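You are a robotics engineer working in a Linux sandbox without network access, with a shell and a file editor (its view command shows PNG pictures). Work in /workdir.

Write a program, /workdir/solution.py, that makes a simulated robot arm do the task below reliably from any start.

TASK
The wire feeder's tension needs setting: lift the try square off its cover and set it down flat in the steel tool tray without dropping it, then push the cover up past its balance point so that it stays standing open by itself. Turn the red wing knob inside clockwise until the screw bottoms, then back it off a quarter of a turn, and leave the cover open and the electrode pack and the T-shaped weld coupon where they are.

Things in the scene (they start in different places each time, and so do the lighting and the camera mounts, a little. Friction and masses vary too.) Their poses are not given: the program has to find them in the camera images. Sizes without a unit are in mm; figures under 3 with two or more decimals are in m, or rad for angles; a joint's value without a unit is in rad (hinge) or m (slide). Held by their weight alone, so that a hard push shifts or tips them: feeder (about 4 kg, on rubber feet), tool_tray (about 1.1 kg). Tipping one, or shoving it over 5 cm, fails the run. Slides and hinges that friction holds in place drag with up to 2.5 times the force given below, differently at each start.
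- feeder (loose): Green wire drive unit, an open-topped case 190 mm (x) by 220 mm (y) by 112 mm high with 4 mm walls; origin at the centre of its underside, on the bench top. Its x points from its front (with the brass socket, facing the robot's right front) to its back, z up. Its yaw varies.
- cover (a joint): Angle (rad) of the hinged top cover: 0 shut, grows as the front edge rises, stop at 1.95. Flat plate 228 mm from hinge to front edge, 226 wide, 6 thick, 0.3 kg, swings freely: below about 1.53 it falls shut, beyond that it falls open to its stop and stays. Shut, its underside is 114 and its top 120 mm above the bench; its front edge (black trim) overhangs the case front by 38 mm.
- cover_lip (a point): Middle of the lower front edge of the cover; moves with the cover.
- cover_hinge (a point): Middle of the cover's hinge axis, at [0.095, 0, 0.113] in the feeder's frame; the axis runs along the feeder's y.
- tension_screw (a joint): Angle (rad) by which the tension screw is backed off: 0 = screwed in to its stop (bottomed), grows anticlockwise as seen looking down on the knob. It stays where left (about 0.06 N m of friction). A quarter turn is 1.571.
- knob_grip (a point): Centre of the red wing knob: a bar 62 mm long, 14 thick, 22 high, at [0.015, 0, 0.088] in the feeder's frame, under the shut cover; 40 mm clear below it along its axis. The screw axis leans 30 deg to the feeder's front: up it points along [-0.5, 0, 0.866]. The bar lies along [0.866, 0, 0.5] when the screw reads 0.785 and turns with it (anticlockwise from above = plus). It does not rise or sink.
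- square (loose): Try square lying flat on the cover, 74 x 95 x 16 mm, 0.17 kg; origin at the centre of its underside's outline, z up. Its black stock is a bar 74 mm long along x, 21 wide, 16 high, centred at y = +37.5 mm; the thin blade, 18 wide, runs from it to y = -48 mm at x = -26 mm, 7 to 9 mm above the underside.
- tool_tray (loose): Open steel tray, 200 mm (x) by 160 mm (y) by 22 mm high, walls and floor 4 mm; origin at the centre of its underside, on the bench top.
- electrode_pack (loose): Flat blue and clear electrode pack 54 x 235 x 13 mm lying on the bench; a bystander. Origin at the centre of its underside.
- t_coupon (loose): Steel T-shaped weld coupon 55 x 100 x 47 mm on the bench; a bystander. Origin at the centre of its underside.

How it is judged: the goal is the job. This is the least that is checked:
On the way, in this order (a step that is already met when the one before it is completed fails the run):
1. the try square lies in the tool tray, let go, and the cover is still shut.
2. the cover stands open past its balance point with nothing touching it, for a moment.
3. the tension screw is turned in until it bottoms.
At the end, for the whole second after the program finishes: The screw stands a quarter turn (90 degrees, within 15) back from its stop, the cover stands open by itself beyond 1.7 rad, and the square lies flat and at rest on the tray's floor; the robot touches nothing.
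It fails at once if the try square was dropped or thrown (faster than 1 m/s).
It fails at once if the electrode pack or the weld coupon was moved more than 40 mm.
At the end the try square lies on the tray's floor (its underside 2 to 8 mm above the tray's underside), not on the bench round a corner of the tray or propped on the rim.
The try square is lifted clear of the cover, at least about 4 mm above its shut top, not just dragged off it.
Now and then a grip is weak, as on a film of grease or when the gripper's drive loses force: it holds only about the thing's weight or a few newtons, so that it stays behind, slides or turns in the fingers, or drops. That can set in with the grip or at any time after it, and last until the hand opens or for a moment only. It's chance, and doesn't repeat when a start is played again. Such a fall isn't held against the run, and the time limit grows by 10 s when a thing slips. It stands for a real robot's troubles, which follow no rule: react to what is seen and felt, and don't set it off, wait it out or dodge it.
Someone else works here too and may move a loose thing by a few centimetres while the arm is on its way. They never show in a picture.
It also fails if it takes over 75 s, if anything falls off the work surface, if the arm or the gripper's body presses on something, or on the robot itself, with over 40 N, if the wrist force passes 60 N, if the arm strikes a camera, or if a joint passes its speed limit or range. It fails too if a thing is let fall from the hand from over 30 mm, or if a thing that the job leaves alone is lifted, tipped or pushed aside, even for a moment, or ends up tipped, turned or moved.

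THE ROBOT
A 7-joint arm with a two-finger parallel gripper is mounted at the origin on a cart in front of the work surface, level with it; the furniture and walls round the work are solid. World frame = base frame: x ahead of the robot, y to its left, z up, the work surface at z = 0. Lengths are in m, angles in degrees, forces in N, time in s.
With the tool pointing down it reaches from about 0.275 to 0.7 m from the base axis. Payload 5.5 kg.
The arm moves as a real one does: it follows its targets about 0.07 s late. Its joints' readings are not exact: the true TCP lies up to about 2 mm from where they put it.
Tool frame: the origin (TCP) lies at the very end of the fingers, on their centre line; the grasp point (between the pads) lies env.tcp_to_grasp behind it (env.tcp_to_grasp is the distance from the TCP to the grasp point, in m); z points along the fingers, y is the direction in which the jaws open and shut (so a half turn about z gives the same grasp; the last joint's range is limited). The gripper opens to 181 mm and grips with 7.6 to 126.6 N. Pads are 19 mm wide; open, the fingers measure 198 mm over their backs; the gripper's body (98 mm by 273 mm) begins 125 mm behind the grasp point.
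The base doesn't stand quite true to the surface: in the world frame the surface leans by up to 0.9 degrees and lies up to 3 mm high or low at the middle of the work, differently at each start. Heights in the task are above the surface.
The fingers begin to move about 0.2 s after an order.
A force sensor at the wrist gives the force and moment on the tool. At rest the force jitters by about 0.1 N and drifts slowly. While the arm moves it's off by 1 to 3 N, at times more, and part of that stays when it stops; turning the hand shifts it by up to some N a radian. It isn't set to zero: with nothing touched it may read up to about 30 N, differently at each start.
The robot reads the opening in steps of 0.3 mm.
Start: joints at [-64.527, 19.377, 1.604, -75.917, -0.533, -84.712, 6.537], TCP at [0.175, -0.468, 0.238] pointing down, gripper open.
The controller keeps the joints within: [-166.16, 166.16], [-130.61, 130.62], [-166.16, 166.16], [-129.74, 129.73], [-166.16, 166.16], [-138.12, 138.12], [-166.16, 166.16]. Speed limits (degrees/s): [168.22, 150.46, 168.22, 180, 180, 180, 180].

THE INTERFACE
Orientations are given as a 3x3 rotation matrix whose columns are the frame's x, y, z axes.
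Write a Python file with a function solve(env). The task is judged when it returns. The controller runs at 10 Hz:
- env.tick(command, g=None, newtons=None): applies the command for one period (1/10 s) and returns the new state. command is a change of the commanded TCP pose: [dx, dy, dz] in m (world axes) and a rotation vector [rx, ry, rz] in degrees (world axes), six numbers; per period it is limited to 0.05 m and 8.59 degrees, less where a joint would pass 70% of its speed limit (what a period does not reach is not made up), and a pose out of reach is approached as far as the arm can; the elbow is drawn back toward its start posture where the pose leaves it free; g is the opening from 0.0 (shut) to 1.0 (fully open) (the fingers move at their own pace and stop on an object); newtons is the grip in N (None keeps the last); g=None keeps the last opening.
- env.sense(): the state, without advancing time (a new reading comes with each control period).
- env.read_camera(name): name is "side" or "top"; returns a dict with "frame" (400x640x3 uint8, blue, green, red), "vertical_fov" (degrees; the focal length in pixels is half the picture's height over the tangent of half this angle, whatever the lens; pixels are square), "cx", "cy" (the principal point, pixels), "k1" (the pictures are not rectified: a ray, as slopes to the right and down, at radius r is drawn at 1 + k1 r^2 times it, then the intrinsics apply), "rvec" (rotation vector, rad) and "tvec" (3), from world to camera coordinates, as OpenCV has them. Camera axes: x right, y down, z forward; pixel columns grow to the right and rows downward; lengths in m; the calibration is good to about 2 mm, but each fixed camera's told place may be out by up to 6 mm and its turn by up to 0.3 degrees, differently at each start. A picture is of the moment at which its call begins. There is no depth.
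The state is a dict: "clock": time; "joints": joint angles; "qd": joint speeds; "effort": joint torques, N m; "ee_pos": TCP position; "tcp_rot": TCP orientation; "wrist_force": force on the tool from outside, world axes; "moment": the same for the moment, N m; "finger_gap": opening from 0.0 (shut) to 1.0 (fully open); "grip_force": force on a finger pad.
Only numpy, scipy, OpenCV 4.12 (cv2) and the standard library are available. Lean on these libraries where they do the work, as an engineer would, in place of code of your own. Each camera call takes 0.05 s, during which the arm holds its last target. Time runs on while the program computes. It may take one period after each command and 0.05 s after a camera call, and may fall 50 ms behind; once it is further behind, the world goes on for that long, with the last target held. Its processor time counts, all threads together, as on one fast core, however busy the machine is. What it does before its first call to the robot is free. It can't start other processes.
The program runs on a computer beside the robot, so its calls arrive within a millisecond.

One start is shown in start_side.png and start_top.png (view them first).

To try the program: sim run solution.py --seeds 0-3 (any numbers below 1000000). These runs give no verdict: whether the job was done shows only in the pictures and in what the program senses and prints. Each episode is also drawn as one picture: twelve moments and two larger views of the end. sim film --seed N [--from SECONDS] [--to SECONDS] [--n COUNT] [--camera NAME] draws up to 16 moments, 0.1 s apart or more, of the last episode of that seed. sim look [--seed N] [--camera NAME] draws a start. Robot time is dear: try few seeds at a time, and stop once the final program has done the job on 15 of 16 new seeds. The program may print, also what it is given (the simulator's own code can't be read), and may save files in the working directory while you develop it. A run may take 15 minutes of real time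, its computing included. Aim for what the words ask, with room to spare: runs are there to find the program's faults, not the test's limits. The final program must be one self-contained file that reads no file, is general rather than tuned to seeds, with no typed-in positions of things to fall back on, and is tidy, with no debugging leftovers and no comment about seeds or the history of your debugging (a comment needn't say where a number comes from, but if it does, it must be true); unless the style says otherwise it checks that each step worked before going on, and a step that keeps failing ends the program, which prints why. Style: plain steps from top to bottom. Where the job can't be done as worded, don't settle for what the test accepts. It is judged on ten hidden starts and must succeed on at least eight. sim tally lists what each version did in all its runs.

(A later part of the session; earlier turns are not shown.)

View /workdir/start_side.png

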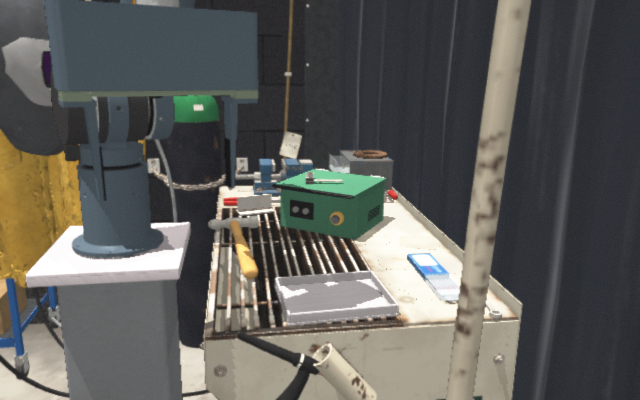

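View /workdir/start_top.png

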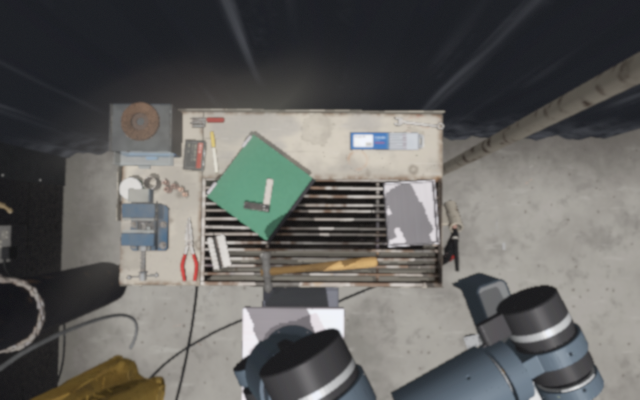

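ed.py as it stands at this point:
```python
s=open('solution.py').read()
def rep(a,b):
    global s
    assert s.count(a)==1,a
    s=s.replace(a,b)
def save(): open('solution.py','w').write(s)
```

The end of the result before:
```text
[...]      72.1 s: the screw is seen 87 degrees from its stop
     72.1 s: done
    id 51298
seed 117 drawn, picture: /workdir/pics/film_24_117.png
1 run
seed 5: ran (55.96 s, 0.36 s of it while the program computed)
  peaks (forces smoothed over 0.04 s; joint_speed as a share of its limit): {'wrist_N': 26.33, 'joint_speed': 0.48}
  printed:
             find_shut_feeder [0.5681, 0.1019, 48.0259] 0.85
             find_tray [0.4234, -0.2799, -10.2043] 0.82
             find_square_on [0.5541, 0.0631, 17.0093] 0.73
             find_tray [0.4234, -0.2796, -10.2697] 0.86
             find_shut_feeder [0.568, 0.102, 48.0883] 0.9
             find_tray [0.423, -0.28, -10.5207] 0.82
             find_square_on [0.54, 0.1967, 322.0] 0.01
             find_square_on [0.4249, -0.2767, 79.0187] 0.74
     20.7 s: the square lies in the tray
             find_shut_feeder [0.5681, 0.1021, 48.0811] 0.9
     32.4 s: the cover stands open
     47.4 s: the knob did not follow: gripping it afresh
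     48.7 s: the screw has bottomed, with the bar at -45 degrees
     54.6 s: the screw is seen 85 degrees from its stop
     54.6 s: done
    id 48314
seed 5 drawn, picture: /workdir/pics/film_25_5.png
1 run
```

```bash
cd /workdir; sed -n 170,330p solution.py; awk 'length>120{print FILENAME": "FNR": "length}' solution.py
```

```bash
cd /workdir; sed -n 330,600p solution.py
```

```text
        response = 0
        for view, (_, points, weights) in zip(views, layers):
            kernel = np.zeros((2 * half + 1, 2 * half + 1), np.float32)
            np.add.at(kernel, tuple(np.rint(place((0, 0, yaw), points)[:, :2].T / step).astype(int) + half), weights)
            response = response + cv2.filter2D(view, -1, kernel, borderType=cv2.BORDER_CONSTANT)
        _, score, _, (j, i) = cv2.minMaxLoc(response)
        if score > best_score:
            best_score, best = score, np.r_[cells[i, j, :2], yaw]
    return refine(pic, layers, best)


def find_shut_feeder(pic):
    """The cover is almost square; that the feeder's front faces the robot's right front settles its yaw."""
    pose, score = match(pic, [(pic.green, *template([COVER], COVER_TOP, 0.005, 0.015))],
                        WORKSPACE, range(10, 91, 10), 0.006)
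    if score < 0.62:
        raise Failed("the feeder with its cover shut is not to be seen")
    return pose


def find_tray(pic, near=None):
    area = WORKSPACE if near is None else around(near, 0.22)
    pose, score = match(pic, [(pic.steel(), *template([TRAY], 0.015, 0.005, 0.015))], area, range(-90, 90, 10), 0.006)
    if score < 0.4:
        raise Failed("the tray is not to be seen")
    return pose


def find_square_on(pic, marks, pose, box, z):
    """The square as an L-shaped mark on the cover or on the tray's floor, or None."""
    marks = marks * pic.region(place(pose, grid(box, z, 0.01)))
    layers = [(marks, *template([STOCK, BLADE], z + 0.012, 0.003, 0.009))]
    square, score = match(pic, layers, around(pose, 0.17), range(0, 360, 10), 0.004)
    return square if score > 0.45 else None


def find_fallen_square(pic, first, feeder, tray):
    """The square between feeder and tray, where its two shades explain what is new since the first picture, or None."""
    then, now = (pic.region(place(pose, grid(TRAY, 0.015, 0.005, 0.003))) for pose in (find_tray(first), tray))
    shifted = cv2.dilate(cv2.morphologyEx(np.abs(now - then), cv2.MORPH_OPEN, np.ones((2, 2))), np.ones((5, 5)))
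    usable = (shifted == 0) & (np.maximum(pic.green, first.green) < 0.5)
    change = np.minimum(np.abs(pic.grey - first.grey), 60)
    lit_steel = np.percentile(pic.grey[now > 0], 90)
    layers = []
    for box, shade in ((STOCK, 0.42), (BLADE, 0.93)):
        misfit = np.min([np.abs(pic.grey - lit_steel * shade * light) for light in (1.0, 0.62)], 0)  # lit or in shadow
        points = grid(box, 0.012, 0.003, -0.002).reshape(-1, 3)
        gain = ((change - np.minimum(misfit, 60)) * usable / 120).astype(np.float32)
        layers.append((gain, points, np.ones(len(points)) / len(points)))
    xs, ys = np.sort([feeder[:2], tray[:2]], 0).T
    square, score = match(pic, layers, (xs[0] - 0.15, xs[1] + 0.12, ys[0] - 0.12, ys[1] + 0.1), range(0, 360, 10), 0.004)
    return square if score > 0.12 else None


def lies_in_tray(square, tray):
    points = np.vstack([grid(box, 0, 0.002).reshape(-1, 3) for box in (STOCK, BLADE)])
    return inside(relative(tray, place(square, points)), TRAY, -0.003).all()


def feeder_or_square_moved(before, now, feeder):
    """From the side: green shows where there was none."""
    corners = np.vstack([grid(COVER, z, 0.02, 0.04) for z in (0, COVER_TOP)])
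    return ((now.green - before.green > 0.6) * now.region(place(feeder, corners))).sum() > 25


def tray_moved(before, now, tray):
    """From the side: round the tray, brightness has changed by more than a shadow can change it."""
    changed = np.abs(np.log((now.grey + 5) / (before.grey + 5))) > 1.1
    return (changed * now.region(place(tray, grid(TRAY, 0, 0.01, 0.04)))).sum() > 60


def find_knob(pic, feeder):
    """The feeder's pose, the knob's centre and the bar's angle; None unless the cover stands open."""
    cells = grid(around((0, 0), 0.08), 0, 0.002).reshape(-1, 3)
    red = pic.sample(pic.red, place(feeder, KNOB + cells))
    weight = np.clip(red - max(0.25 * red.max(), 25), 0, 25)
    if weight.sum() < 2000:
        return None
    centre = place(feeder, KNOB + np.average(cells, 0, weight))
    pose = np.r_[centre[:2] - place((0, 0, feeder[2]), KNOB)[:2], feeder[2]]

    plate = grid((0.04, 0.20, -0.09, 0.09), 0, 0.01)
    if pic.sample(pic.green, place(pose, on_cover(plate[..., 0], COVER_STOP, plate[..., 1]))).mean() < 0.7:
        return None

    cells = grid(around((0, 0), 0.04), 0, 0.001).reshape(-1, 3)
    red = pic.sample(pic.red, centre + cells @ frame(pose[2], SCREW_LEAN, 0).T)
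    weight = np.clip(red / red.max() - 0.25, 0, 0.25)
    along = np.linalg.eigh(np.cov(cells[:, :2].T, aweights=weight))[1][:, 1]
    return pose, centre, wrap(azimuth(along), 180)


# ---------------------------------------------------------------- the arm

class Arm:
    """Keeps the commanded pose: a position and the angles (heading, tilt, spin) of the hand."""

    def __init__(self, env):
        self.env = env
        self.state = env.sense()
        self.pos, self.rot = self.state["ee_pos"], self.state["tcp_rot"]
        self.angles = np.array([azimuth(self.rot[:, 0]), 0.0, 0.0])
        self.home = (self.pos, self.angles)

    @property
    def force(self):
        return self.state["wrist_force"]

    @property
    def gap(self):
        return self.state["finger_gap"] * FULL_GAP

    def say(self, text):
        print(f"{self.state['clock']:5.1f} s: {text}")

    def look(self, camera="top"):
        return Picture(self.env.read_camera(camera))

    def step(self, pos=None, angles=None, gap=None, newtons=None):
        pos = self.pos if pos is None else pos
        angles = self.angles if angles is None else np.asarray(angles, float)
        rot = frame(*angles) * [1, -1, -1]
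        command = np.r_[pos - self.pos, Rotation.from_matrix(rot @ self.rot.T).as_rotvec(degrees=True)]
        self.state = self.env.tick(command, None if gap is None else gap / FULL_GAP, newtons)
        self.pos, self.angles, self.rot = pos, angles, rot

    def wait(self, ticks):
        for _ in range(ticks):
            self.step()

    def jaws(self, gap, newtons=None):
        """Open or shut, and wait until the fingers have stopped."""
        self.step(gap=gap, newtons=newtons)
        self.wait(2)
        for _ in range(10):
            before = self.gap
            self.step()
            if abs(self.gap - before) < 0.001:
                return

    def move(self, pos, angles=None, speed=0.35, bump=np.inf, settle=2):
        """A smooth straight move. Returns False, having backed off a little, if the force changes by over bump."""
        pos0, angles0, force0 = self.pos, self.angles, self.force
        angles = angles0 if angles is None else np.asarray(angles, float)
        turn = np.linalg.norm((angles - angles0) * [1, 2, 1])  # tilting swings the whole arm round the fingertips
        ticks = int(15.7 * max(np.linalg.norm(pos - pos0) / speed, turn / 80)) + 2
        for share in (1 - np.cos(np.linspace(0, np.pi, ticks + 1)[1:])) / 2:
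            before = self.pos
            self.step(pos0 + share * (pos - pos0), angles0 + share * (angles - angles0))
            if np.linalg.norm(self.force - force0) > bump:
                self.step(2 * before - self.pos)
                return False
        self.wait(settle)
        return True

    def travel(self, pos, angles=None, speed=0.4):
        """A long move through free space, checked at its end: the controller drops what it cannot do in time."""
        for _ in range(3):
            self.move(pos, angles, speed)
            turn = Rotation.from_matrix(self.state["tcp_rot"] @ self.rot.T).magnitude()
            if np.linalg.norm(self.state["ee_pos"] - pos) < 0.007 and turn < np.radians(1.5):
solution.py: 220: 121
solution.py: 340: 123
solution.py: 366: 122
```

```text
            if np.linalg.norm(self.state["ee_pos"] - pos) < 0.007 and turn < np.radians(1.5):
                return
            self.wait(2)
            self.pos, self.rot = self.state["ee_pos"], self.state["tcp_rot"]
        raise Failed(f"the arm cannot reach {pos.round(3)}")

    def to_height(self, z, **options):
        return self.move(np.r_[self.pos[:2], z], **options)

    def ease_up(self, z):
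        """Rise a few millimetres. Joint friction can swallow so small an order, so ask for more until the hand follows."""
        for _ in range(12):
            self.step(self.pos + UP * 0.002)
            if self.state["ee_pos"][2] > z - 0.0015:
                break
        self.step(np.r_[self.pos[:2], z])

    def touch_down(self, expected, newtons=4.0):
        """Creep down until something is felt. Returns the TCP's height there, or None if there is nothing."""
        zero = self.force[2]
        while self.pos[2] > expected - 0.014:
            self.step(self.pos - UP * (0.0012 if self.pos[2] > expected + 0.008 else 0.0006))
            if self.force[2] - zero > newtons:
                self.step(self.pos + UP * 0.0002)
                if self.force[2] - zero > 0.6 * newtons:
                    return self.state["ee_pos"][2]
        return None


# ---------------------------------------------------------------- step 1: the square goes into the tray

def holds_square(arm):
    return abs(arm.gap - STOCK_WIDTH) < 0.004


def choose_landing(square, tray):
    """Where on the stock to come down, and with what opening: well clear of the blade, unless the tray's rim is there."""
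    def room(choice):
        along, gap = choice
        finger = grid((-0.010, 0.010, gap / 2, gap / 2 + 0.009), 0, 0.002)
        points = relative(tray, place(square, STOCK_MIDDLE + [along, 0, 0] + np.vstack([finger, -finger])))
        from_rim = np.abs(np.max(np.abs(points[..., :2]) - [TRAY[1], TRAY[3]], -1) + 0.002)
        return min(from_rim.min(), 0.012)

    along, gap = max([(along, gap) for gap in (0.055, 0.044, 0.036) for along in (0.013, 0.022, 0.003)], key=room)
    return place(square, STOCK_MIDDLE + [along, 0, 0]), gap


def pick_square(arm, square, surface, feeder, tray, side):
    """Grip the stock near the square's centre of mass and lift it. Returns the square's yaw less the hand's, or None.

    The arm hides the square from above, so a side picture, if given, serves to tell whether it has since been moved.
    """
    grip = place(square, STOCK_MIDDLE)
    landing, gap = choose_landing(square, tray)
    heading = azimuth(grip) + wrap(square[2] - azimuth(grip), 180)
    arm.step(gap=gap, newtons=30)
    arm.travel(landing + UP * (COVER_TOP + 0.06), (heading, 0, 0))
    if side is not None and feeder_or_square_moved(side, arm.look("side"), feeder):
        arm.say("the square has been moved")
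        return None

    arm.to_height(max(surface + 0.024, 0.03), speed=0.15, bump=10)  # just above the stock, or the tray's rim
    height = arm.touch_down(surface)
    height = surface if height is None else max(height, surface - 0.004)  # a finger may find a gap in the grate
    arm.ease_up(height + TIP_CLEARANCE)
    arm.move(grip + UP * (height + TIP_CLEARANCE), speed=0.05)
    arm.jaws(0.0)
    if holds_square(arm):
        arm.to_height(height + 0.035, speed=0.1)
    if holds_square(arm):
        return square[2] - heading
    arm.say("the square is not in the fingers")
    arm.jaws(gap)
    return None


def carry_square(arm, offset, feeder, tray):
    """Bring the square over the middle of the tray, crosswise, where it has the most room all round."""
    last_seen = None
    for _ in range(3):
        if relative(feeder, arm.pos)[0] < -0.16:  # in front of the feeder, the arm would hide the tray
            arm.to_height(COVER_TOP + 0.045, settle=0)
            arm.move(place(feeder, [-0.08, 0, COVER_TOP + 0.045]))
        tray, side = find_tray(arm.look(), tray), arm.look("side")
        headings = [h for h in tray[2] + 90 + 180 * np.arange(-2, 2) if abs(h - azimuth(tray)) < 145]
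        heading = min(headings, key=lambda h: abs(h - arm.angles[0]))
        target = place((tray[0], tray[1], heading + offset), STOCK_MIDDLE)
        arm.move(target + UP * arm.pos[2], (heading, 0, 0), speed=0.3, settle=0)
        arm.to_height(0.085, speed=0.2)
        if not holds_square(arm):
            arm.say("the square slipped out on the way")
            return False
        if same_place(tray, last_seen) or not tray_moved(side, arm.look("side"), tray):
            return True
        last_seen = tray
        arm.say("the tray has been moved")
    raise Failed("the tray does not stay in its place")


def set_square_down(arm):
    expected = TRAY_FLOOR + TIP_CLEARANCE
    arm.to_height(expected + 0.026, speed=0.07, bump=7)
    height = arm.touch_down(expected)
    if height is not None and height > expected + 0.009:
        arm.say("the square hangs askew: letting it settle in a light grip")
        arm.jaws(0.0, LIGHT_GRIP)
        height = arm.touch_down(expected, newtons=8)
    if holds_square(arm) and (height is None or height > expected + 0.028):
        raise Failed("the square does not come down on the tray's floor")
    arm.jaws(0.05)
    arm.to_height(arm.pos[2] + 0.025, speed=0.1, settle=0)


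def stow_square(arm):
    """Look where the square is and move it, until it is seen lying in the tray. Returns the feeder's pose."""
    first = arm.look()
    tray = last_seen = None
    for tries_left in range(4, -1, -1):
        pic, side = arm.look(), arm.look("side")
        feeder, tray = find_shut_feeder(pic), find_tray(pic, tray)
        square, surface = find_square_on(pic, 1 - pic.green, feeder, COVER, COVER_TOP), COVER_TOP
        if square is None:
            square, surface = find_square_on(pic, pic.narrow_marks(), tray, TRAY, TRAY_FLOOR), TRAY_FLOOR
        if square is None:
            arm.travel(*arm.home)  # so that the shadows fall as in the first picture
            square, surface = find_fallen_square(arm.look(), first, feeder, tray), 0.0
        if square is None:
            raise Failed("the square is not to be seen")
        if surface < COVER_TOP and lies_in_tray(square, tray):
            arm.say("the square lies in the tray")
            return feeder
        if not tries_left:
            raise Failed("the square could not be brought into the tray")

        watch = surface == COVER_TOP and not same_place(square, last_seen)
        offset, last_seen = pick_square(arm, square, surface, feeder, tray, side if watch else None), square
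        dropped = offset is not None and not carry_square(arm, offset, feeder, tray)
        if offset is not None and not dropped:
            set_square_down(arm)
        arm.to_height(max(arm.pos[2], COVER_TOP + 0.04), settle=0)
        arm.travel(*(arm.home if dropped else LOOKOUT))


# ---------------------------------------------------------------- step 2: the cover is pushed open

def stand_back(arm, feeder):
    """Go in front of the feeder, with the hand already along the screw, where the camera sees the knob."""
    arm.travel(place(feeder, [-0.20, 0, 0.21]), (feeder[2], SCREW_LEAN, 0))


def open_cover(arm, feeder):
    """Slide the shut fingers under the lip and swing them round the hinge. Returns what find_knob then sees."""
    for _ in range(3):
        angles = (max(feeder[2], azimuth(feeder) + 48), 42, 0)  # turned far enough not to fold the elbow
        arm.step(gap=0.0, newtons=30)
        arm.travel(place(feeder, [-0.21, 0, 0.14]), angles)
        feeder = find_shut_feeder(arm.look())
        arm.move(place(feeder, [-0.155, 0, 0.078]), speed=0.15)
        if arm.move(place(feeder, [-0.116, 0, 0.072]), speed=0.05, bump=7, settle=0):
            zero = arm.force
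            for angle in np.r_[-10:2:1.0, 2:6:2.0, 6:103:3.0]:
                arm.step(place(feeder, on_cover(np.interp(angle, [-10, 4, 70], [0.214, 0.211, 0.196]), angle)))
                if np.linalg.norm(arm.force - zero) > 20:
                    raise Failed("the cover is blocked")
            arm.wait(2)
        else:
            arm.say("bumped into the feeder's front")
            arm.move(place(feeder, [-0.20, 0, 0.09]), speed=0.15, settle=0)
        stand_back(arm, feeder)
        pic = arm.look()
        seen = find_knob(pic, feeder)
        if seen is not None:
            arm.say("the cover stands open")
            return seen
        feeder = find_shut_feeder(pic)
    raise Failed("the cover does not stay open")


# ---------------------------------------------------------------- step 3: the screw is set

def centre_jaws(arm, width):
    """Close slowly on the bar, shift the hand toward the finger that touches first and open. False if it is missed."""
    across, wide = arm.rot[:, 1], width + 0.032
    arm.jaws(wide, LIGHT_GRIP)
    zero = arm.force
    for gap in np.arange(wide - 0.005, width - 0.013, -0.0025):
        arm.step(gap=gap)
        push = (arm.force - zero) @ across
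        if abs(push) > 2.0 or arm.state["grip_force"] > 3.0:
            break
    if arm.gap < width - 0.004:
        return False
    shift = (arm.state["ee_pos"] - arm.pos) @ across + np.sign(push) * max(arm.gap - width, 0) / 2
    arm.step(arm.pos + across * shift, gap=wide)
    arm.wait(4)
    return True


def reach_knob(arm, feeder, centre, bar):
    """Put the jaws round the bar and on the screw's axis, by feel, so that turning does not drag the feeder."""
    axis = frame(feeder[2], SCREW_LEAN, 0)[:, 2]
    spin = wrap(bar + 35, 180) - 35  # the last joint has room for spins from about -215 to 55
    arm.step(gap=AROUND_BAR)
    arm.travel(centre + axis * 0.10, (feeder[2], SCREW_LEAN, spin - 90))  # above the case's front wall
    arm.move(centre + axis * 0.024, speed=0.15, settle=1)
    if not (arm.move(centre - axis * 0.007, speed=0.035, bump=7) and centre_jaws(arm, BAR_LENGTH)):
        return False
    arm.move(arm.pos, (feeder[2], SCREW_LEAN, spin))
    return centre_jaws(arm, BAR_WIDTH)


def turn_bar(arm, goal):
    """Grip the bar, turn it toward goal and let go, with the hand's spin left at the bar's angle.

    Returns "done", "stop" (the torque rose sharply) or "slip" (the jaws gave way without it).
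    """
    axis, sense = -arm.rot[:, 2], np.sign(goal - arm.angles[2])
    torques = [arm.state["moment"] @ axis] * 3
    arm.jaws(0.0, 30)
    result, give = "done", 0.0
    for spin in np.r_[np.arange(arm.angles[2], goal, sense * 3.5)[1:], goal, goal]:
        arm.step(angles=(*arm.angles[:2], spin))
        torques.append(arm.state["moment"] @ axis)
        if sense * (torques[-4] - torques[-1]) > 0.36:  # a recent rise only: the reading drifts as the hand turns
            result, give = "stop", 2.0  # the stop and the pads yield a little before the rise is read
            break
        if abs(arm.gap - BAR_WIDTH) > 0.003:
            result = "slip"
            break
    hand = azimuth(frame(*arm.angles).T @ arm.state["tcp_rot"][:, 0]) + arm.angles[2]
    lag = np.degrees(np.arctan2(np.clip(arm.gap - BAR_WIDTH, 0, 0.006), PAD_WIDTH))  # a lagging bar pries the jaws open
    arm.step(gap=0.03)
    arm.step()
    arm.move(arm.pos, (*arm.angles[:2], hand - sense * (lag + give)))
    return result


def bottom_screw(arm):
    """Turn clockwise, in strokes if need be, until the screw is felt to bottom where its stop must be."""
    for _ in range(8):
        result = turn_bar(arm, BAR_AT_STOP - 90)
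        if result == "stop" and abs(wrap(arm.angles[2] - BAR_AT_STOP, 180)) < 12:
            arm.say(f"the screw has bottomed, with the bar at {arm.angles[2]:.0f} degrees")
            return
        if result == "done":
            arm.jaws(AROUND_BAR)
            arm.move(arm.pos, arm.angles + [0, 0, 180])
        else:
            arm.say("the knob did not follow: gripping it afresh")
    raise Failed("the screw does not bottom")


def back_screw_off(arm, goal):
    for _ in range(5):
        turn_bar(arm, goal)
        if abs(arm.angles[2] - goal) < 3:
            return
        arm.say("the knob did not follow: gripping it afresh")
    raise Failed("the screw cannot be backed off")


def set_tension(arm, seen):
    """Bottom the screw and back it off a quarter turn, until the camera agrees."""
    for _ in range(3):
        feeder, centre, bar = seen
        reached = reach_knob(arm, feeder, centre, bar)
        if reached:
            bottom_screw(arm)
            back_screw_off(arm, arm.angles[2] + 90)
        else:
```

```bash
cd /workdir; python3 - <<'E'
from ed import *
rep("if relative(feeder, arm.pos)[0] < -0.16:  # in front of the feeder, the arm would hide the tray","if arm.pos[2] < COVER_TOP:  # go above the feeder, where the arm does not hide the tray")
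rep("""    square, score = match(pic, layers, (xs[0] - 0.15, xs[1] + 0.12, ys[0] - 0.12, ys[1] + 0.1), range(0, 360, 10), 0.004)
""","""    area = (xs[0] - 0.15, xs[1] + 0.12, ys[0] - 0.12, ys[1] + 0.1)
    square, score = match(pic, layers, area, range(0, 360, 10), 0.004)
""")
rep("Rise a few millimetres. Joint friction can swallow so small an order, so ask for more until the hand follows.","Rise a few millimetres. Joint friction can swallow so small an order: ask for more until the hand moves.")
rep("Where on the stock to come down, and with what opening: well clear of the blade, unless the tray's rim is there.","Where on the stock to come down, and with what opening, to miss the blade and the tray's rim.")
rep("""        ticks = int(15.7 * max(np.linalg.norm(pos - pos0) / speed, turn / 80)) + 2
""","""        seconds = np.pi / 2 * max(np.linalg.norm(pos - pos0) / speed, turn / 80)
        ticks = int(10 * seconds) + 2
""")
save()
E
sim run solution.py --seeds 2000-2005
```

```text
seed 2000: ran (53.27 s, 0.57 s of it while the program computed)
  peaks (forces smoothed over 0.04 s; joint_speed as a share of its limit): {'wrist_N': 29.51, 'joint_speed': 0.48}; upsets: ['tool_tray was moved 18 mm at 1.6 s']
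  printed:
     20.2 s: the square lies in the tray
     31.9 s: the cover stands open
     46.0 s: the screw has bottomed, with the bar at -45 degrees
     51.9 s: the screw is seen 86 degrees from its stop
     51.9 s: done
seed 2001: ran (54.93 s, 1.23 s of it while the program computed)
  peaks (forces smoothed over 0.04 s; joint_speed as a share of its limit): {'wrist_N': 20.09, 'joint_speed': 0.52}
  printed:
     22.1 s: the square lies in the tray
     33.8 s: the cover stands open
     47.7 s: the screw has bottomed, with the bar at -46 degrees
     53.6 s: the screw is seen 86 degrees from its stop
     53.6 s: done
seed 2002: ran (53.92 s, 1.22 s of it while the program computed)
  peaks (forces smoothed over 0.04 s; joint_speed as a share of its limit): {'wrist_N': 18.79, 'joint_speed': 0.54}
  printed:
     21.0 s: the square lies in the tray
     32.6 s: the cover stands open
     46.7 s: the screw has bottomed, with the bar at -45 degrees
     52.6 s: the screw is seen 86 degrees from its stop
     52.6 s: done
seed 2003: ran (55.37 s, 1.27 s of it while the program computed)
  peaks (forces smoothed over 0.04 s; joint_speed as a share of its limit): {'wrist_N': 22.31, 'joint_speed': 0.51}
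  printed:
     22.2 s: the square lies in the tray
     34.0 s: the cover stands open
     48.0 s: the screw has bottomed, with the bar at -43 degrees
     54.0 s: the screw is seen 89 degrees from its stop
     54.0 s: done
seed 2004: ran (52.83 s, 0.42 s of it while the program computed)
  peaks (forces smoothed over 0.04 s; joint_speed as a share of its limit): {'wrist_N': 18.76, 'joint_speed': 0.52}; upsets: ['tool_tray was moved 35 mm at 1.4 s']
  printed:
     19.6 s: the square lies in the tray
     31.2 s: the cover stands open
     45.6 s: the screw has bottomed, with the bar at -45 degrees
     51.5 s: the screw is seen 87 degrees from its stop
     51.5 s: done
seed 2005: ran (60.4 s, 0.55 s of it while the program computed)
  peaks (forces smoothed over 0.04 s; joint_speed as a share of its limit): {'wrist_N': 19.67, 'joint_speed': 0.5}; upsets: ['tool_tray was moved 27 mm at 11.4 s']
  printed:
     13.1 s: the tray has been moved
     27.5 s: the square lies in the tray
     39.1 s: the cover stands open
     53.1 s: the screw has bottomed, with the bar at -45 degrees
     59.0 s: the screw is seen 89 degrees from its stop
     59.0 s: done
seed 2000 drawn, picture: /workdir/pics/film_31_2000.png
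seed 2001 drawn, picture: /workdir/pics/film_31_2001.png
seed 2002 drawn, picture: /workdir/pics/film_31_2002.png
seed 2003 drawn, picture: /workdir/pics/film_31_2003.png
seed 2004 drawn, picture: /workdir/pics/film_31_2004.png
seed 2005 drawn, picture: /workdir/pics/film_31_2005.png
6 run
```

View /workdir/pics/film_31_2005.png

```bash
cd /workdir; sim run solution.py --seeds 2006-2010
```

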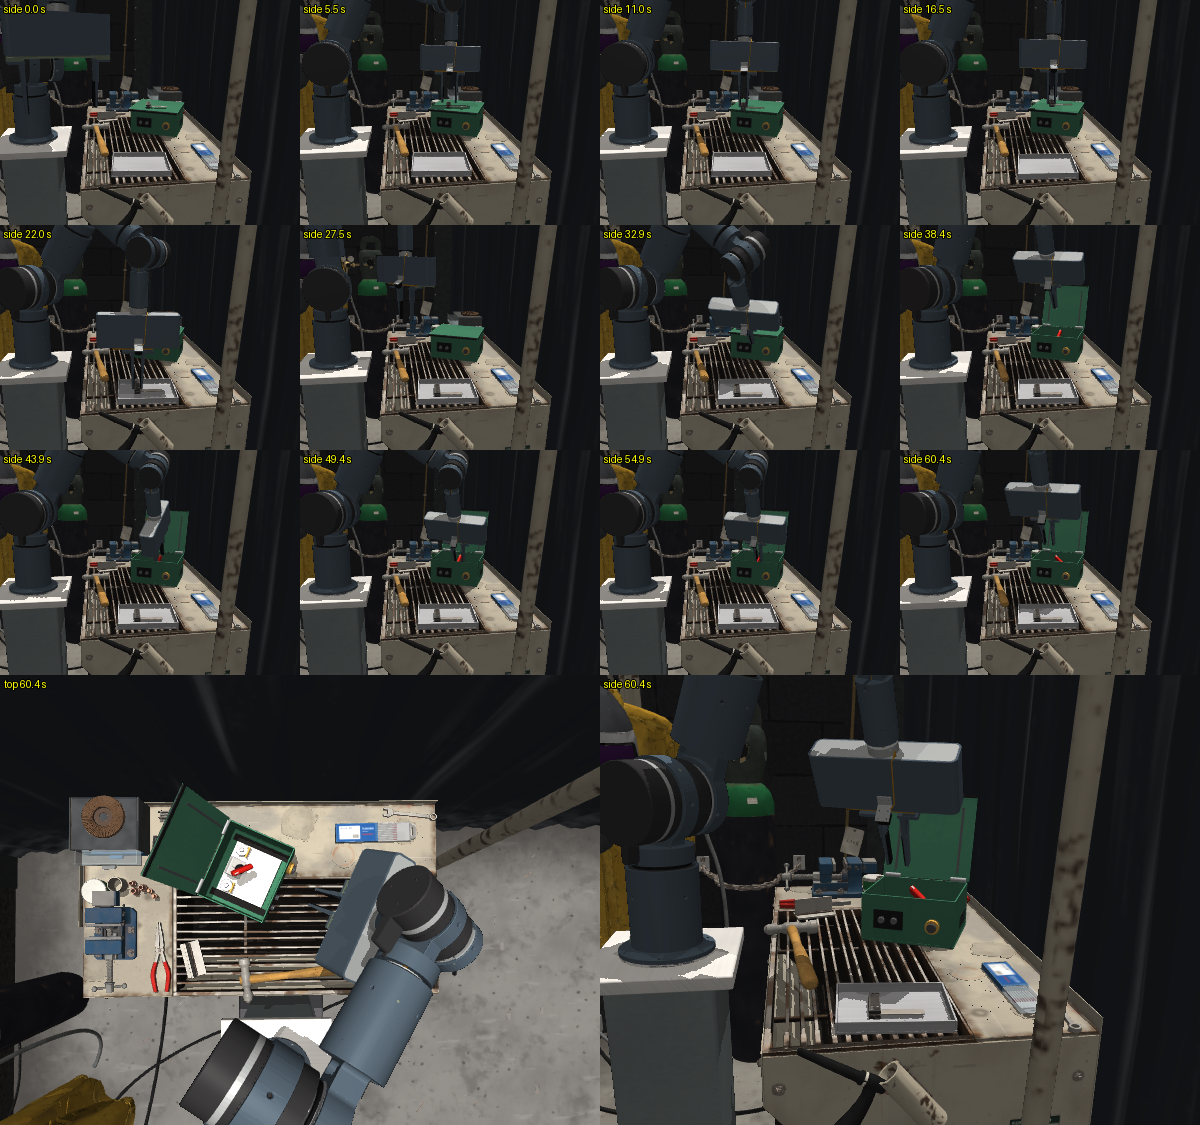

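```text
seed 2006: ran (45.8 s, 0.7 s of it while the program computed)
  peaks (forces smoothed over 0.04 s; joint_speed as a share of its limit): {'wrist_N': 24.52, 'joint_speed': 0.48}; upsets: ['tool_tray was moved 24 mm at 11.5 s']
  printed:
     13.5 s: the tray has been moved
     26.5 s: the square lies in the tray
     31.8 s: bumped into the feeder's front
     37.1 s: bumped into the feeder's front
     42.6 s: bumped into the feeder's front
     44.5 s: giving up: the cover does not stay open
seed 2007: ran (60.37 s, 0.42 s of it while the program computed)
  peaks (forces smoothed over 0.04 s; joint_speed as a share of its limit): {'wrist_N': 29.43, 'joint_speed': 0.49}; upsets: ['tool_tray was moved 34 mm at 10.8 s']
  printed:
     12.8 s: the tray has been moved
     26.9 s: the square lies in the tray
     38.6 s: the cover stands open
     53.1 s: the screw has bottomed, with the bar at -46 degrees
     59.0 s: the screw is seen 85 degrees from its stop
     59.0 s: done
seed 2008: ran (54.39 s, 0.39 s of it while the program computed)
  peaks (forces smoothed over 0.04 s; joint_speed as a share of its limit): {'wrist_N': 20.24, 'joint_speed': 0.49}
  printed:
     21.0 s: the square lies in the tray
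     32.7 s: the cover stands open
     47.1 s: the screw has bottomed, with the bar at -47 degrees
     53.0 s: the screw is seen 86 degrees from its stop
     53.0 s: done
seed 2009: ran (59.1 s, 0.55 s of it while the program computed)
  peaks (forces smoothed over 0.04 s; joint_speed as a share of its limit): {'wrist_N': 26.47, 'joint_speed': 0.5}; upsets: ['tool_tray was moved 31 mm at 10.7 s']
  printed:
     12.7 s: the tray has been moved
     26.2 s: the square lies in the tray
     37.9 s: the cover stands open
     51.9 s: the screw has bottomed, with the bar at -44 degrees
     57.8 s: the screw is seen 87 degrees from its stop
     57.8 s: done
seed 2010: ran (55.12 s, 0.52 s of it while the program computed)
  peaks (forces smoothed over 0.04 s; joint_speed as a share of its limit): {'wrist_N': 21.22, 'joint_speed': 0.51}
  printed:
     21.9 s: the square lies in the tray
     33.6 s: the cover stands open
     47.9 s: the screw has bottomed, with the bar at -46 degrees
     53.8 s: the screw is seen 86 degrees from its stop
     53.8 s: done
seed 2006 drawn, picture: /workdir/pics/film_36_2006.png
seed 2007 drawn, picture: /workdir/pics/film_36_2007.png
seed 2008 drawn, picture: /workdir/pics/film_36_2008.png
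seed 2009 drawn, picture: /workdir/pics/film_36_2009.png
seed 2010 drawn, picture: /workdir/pics/film_36_2010.png
5 run
```

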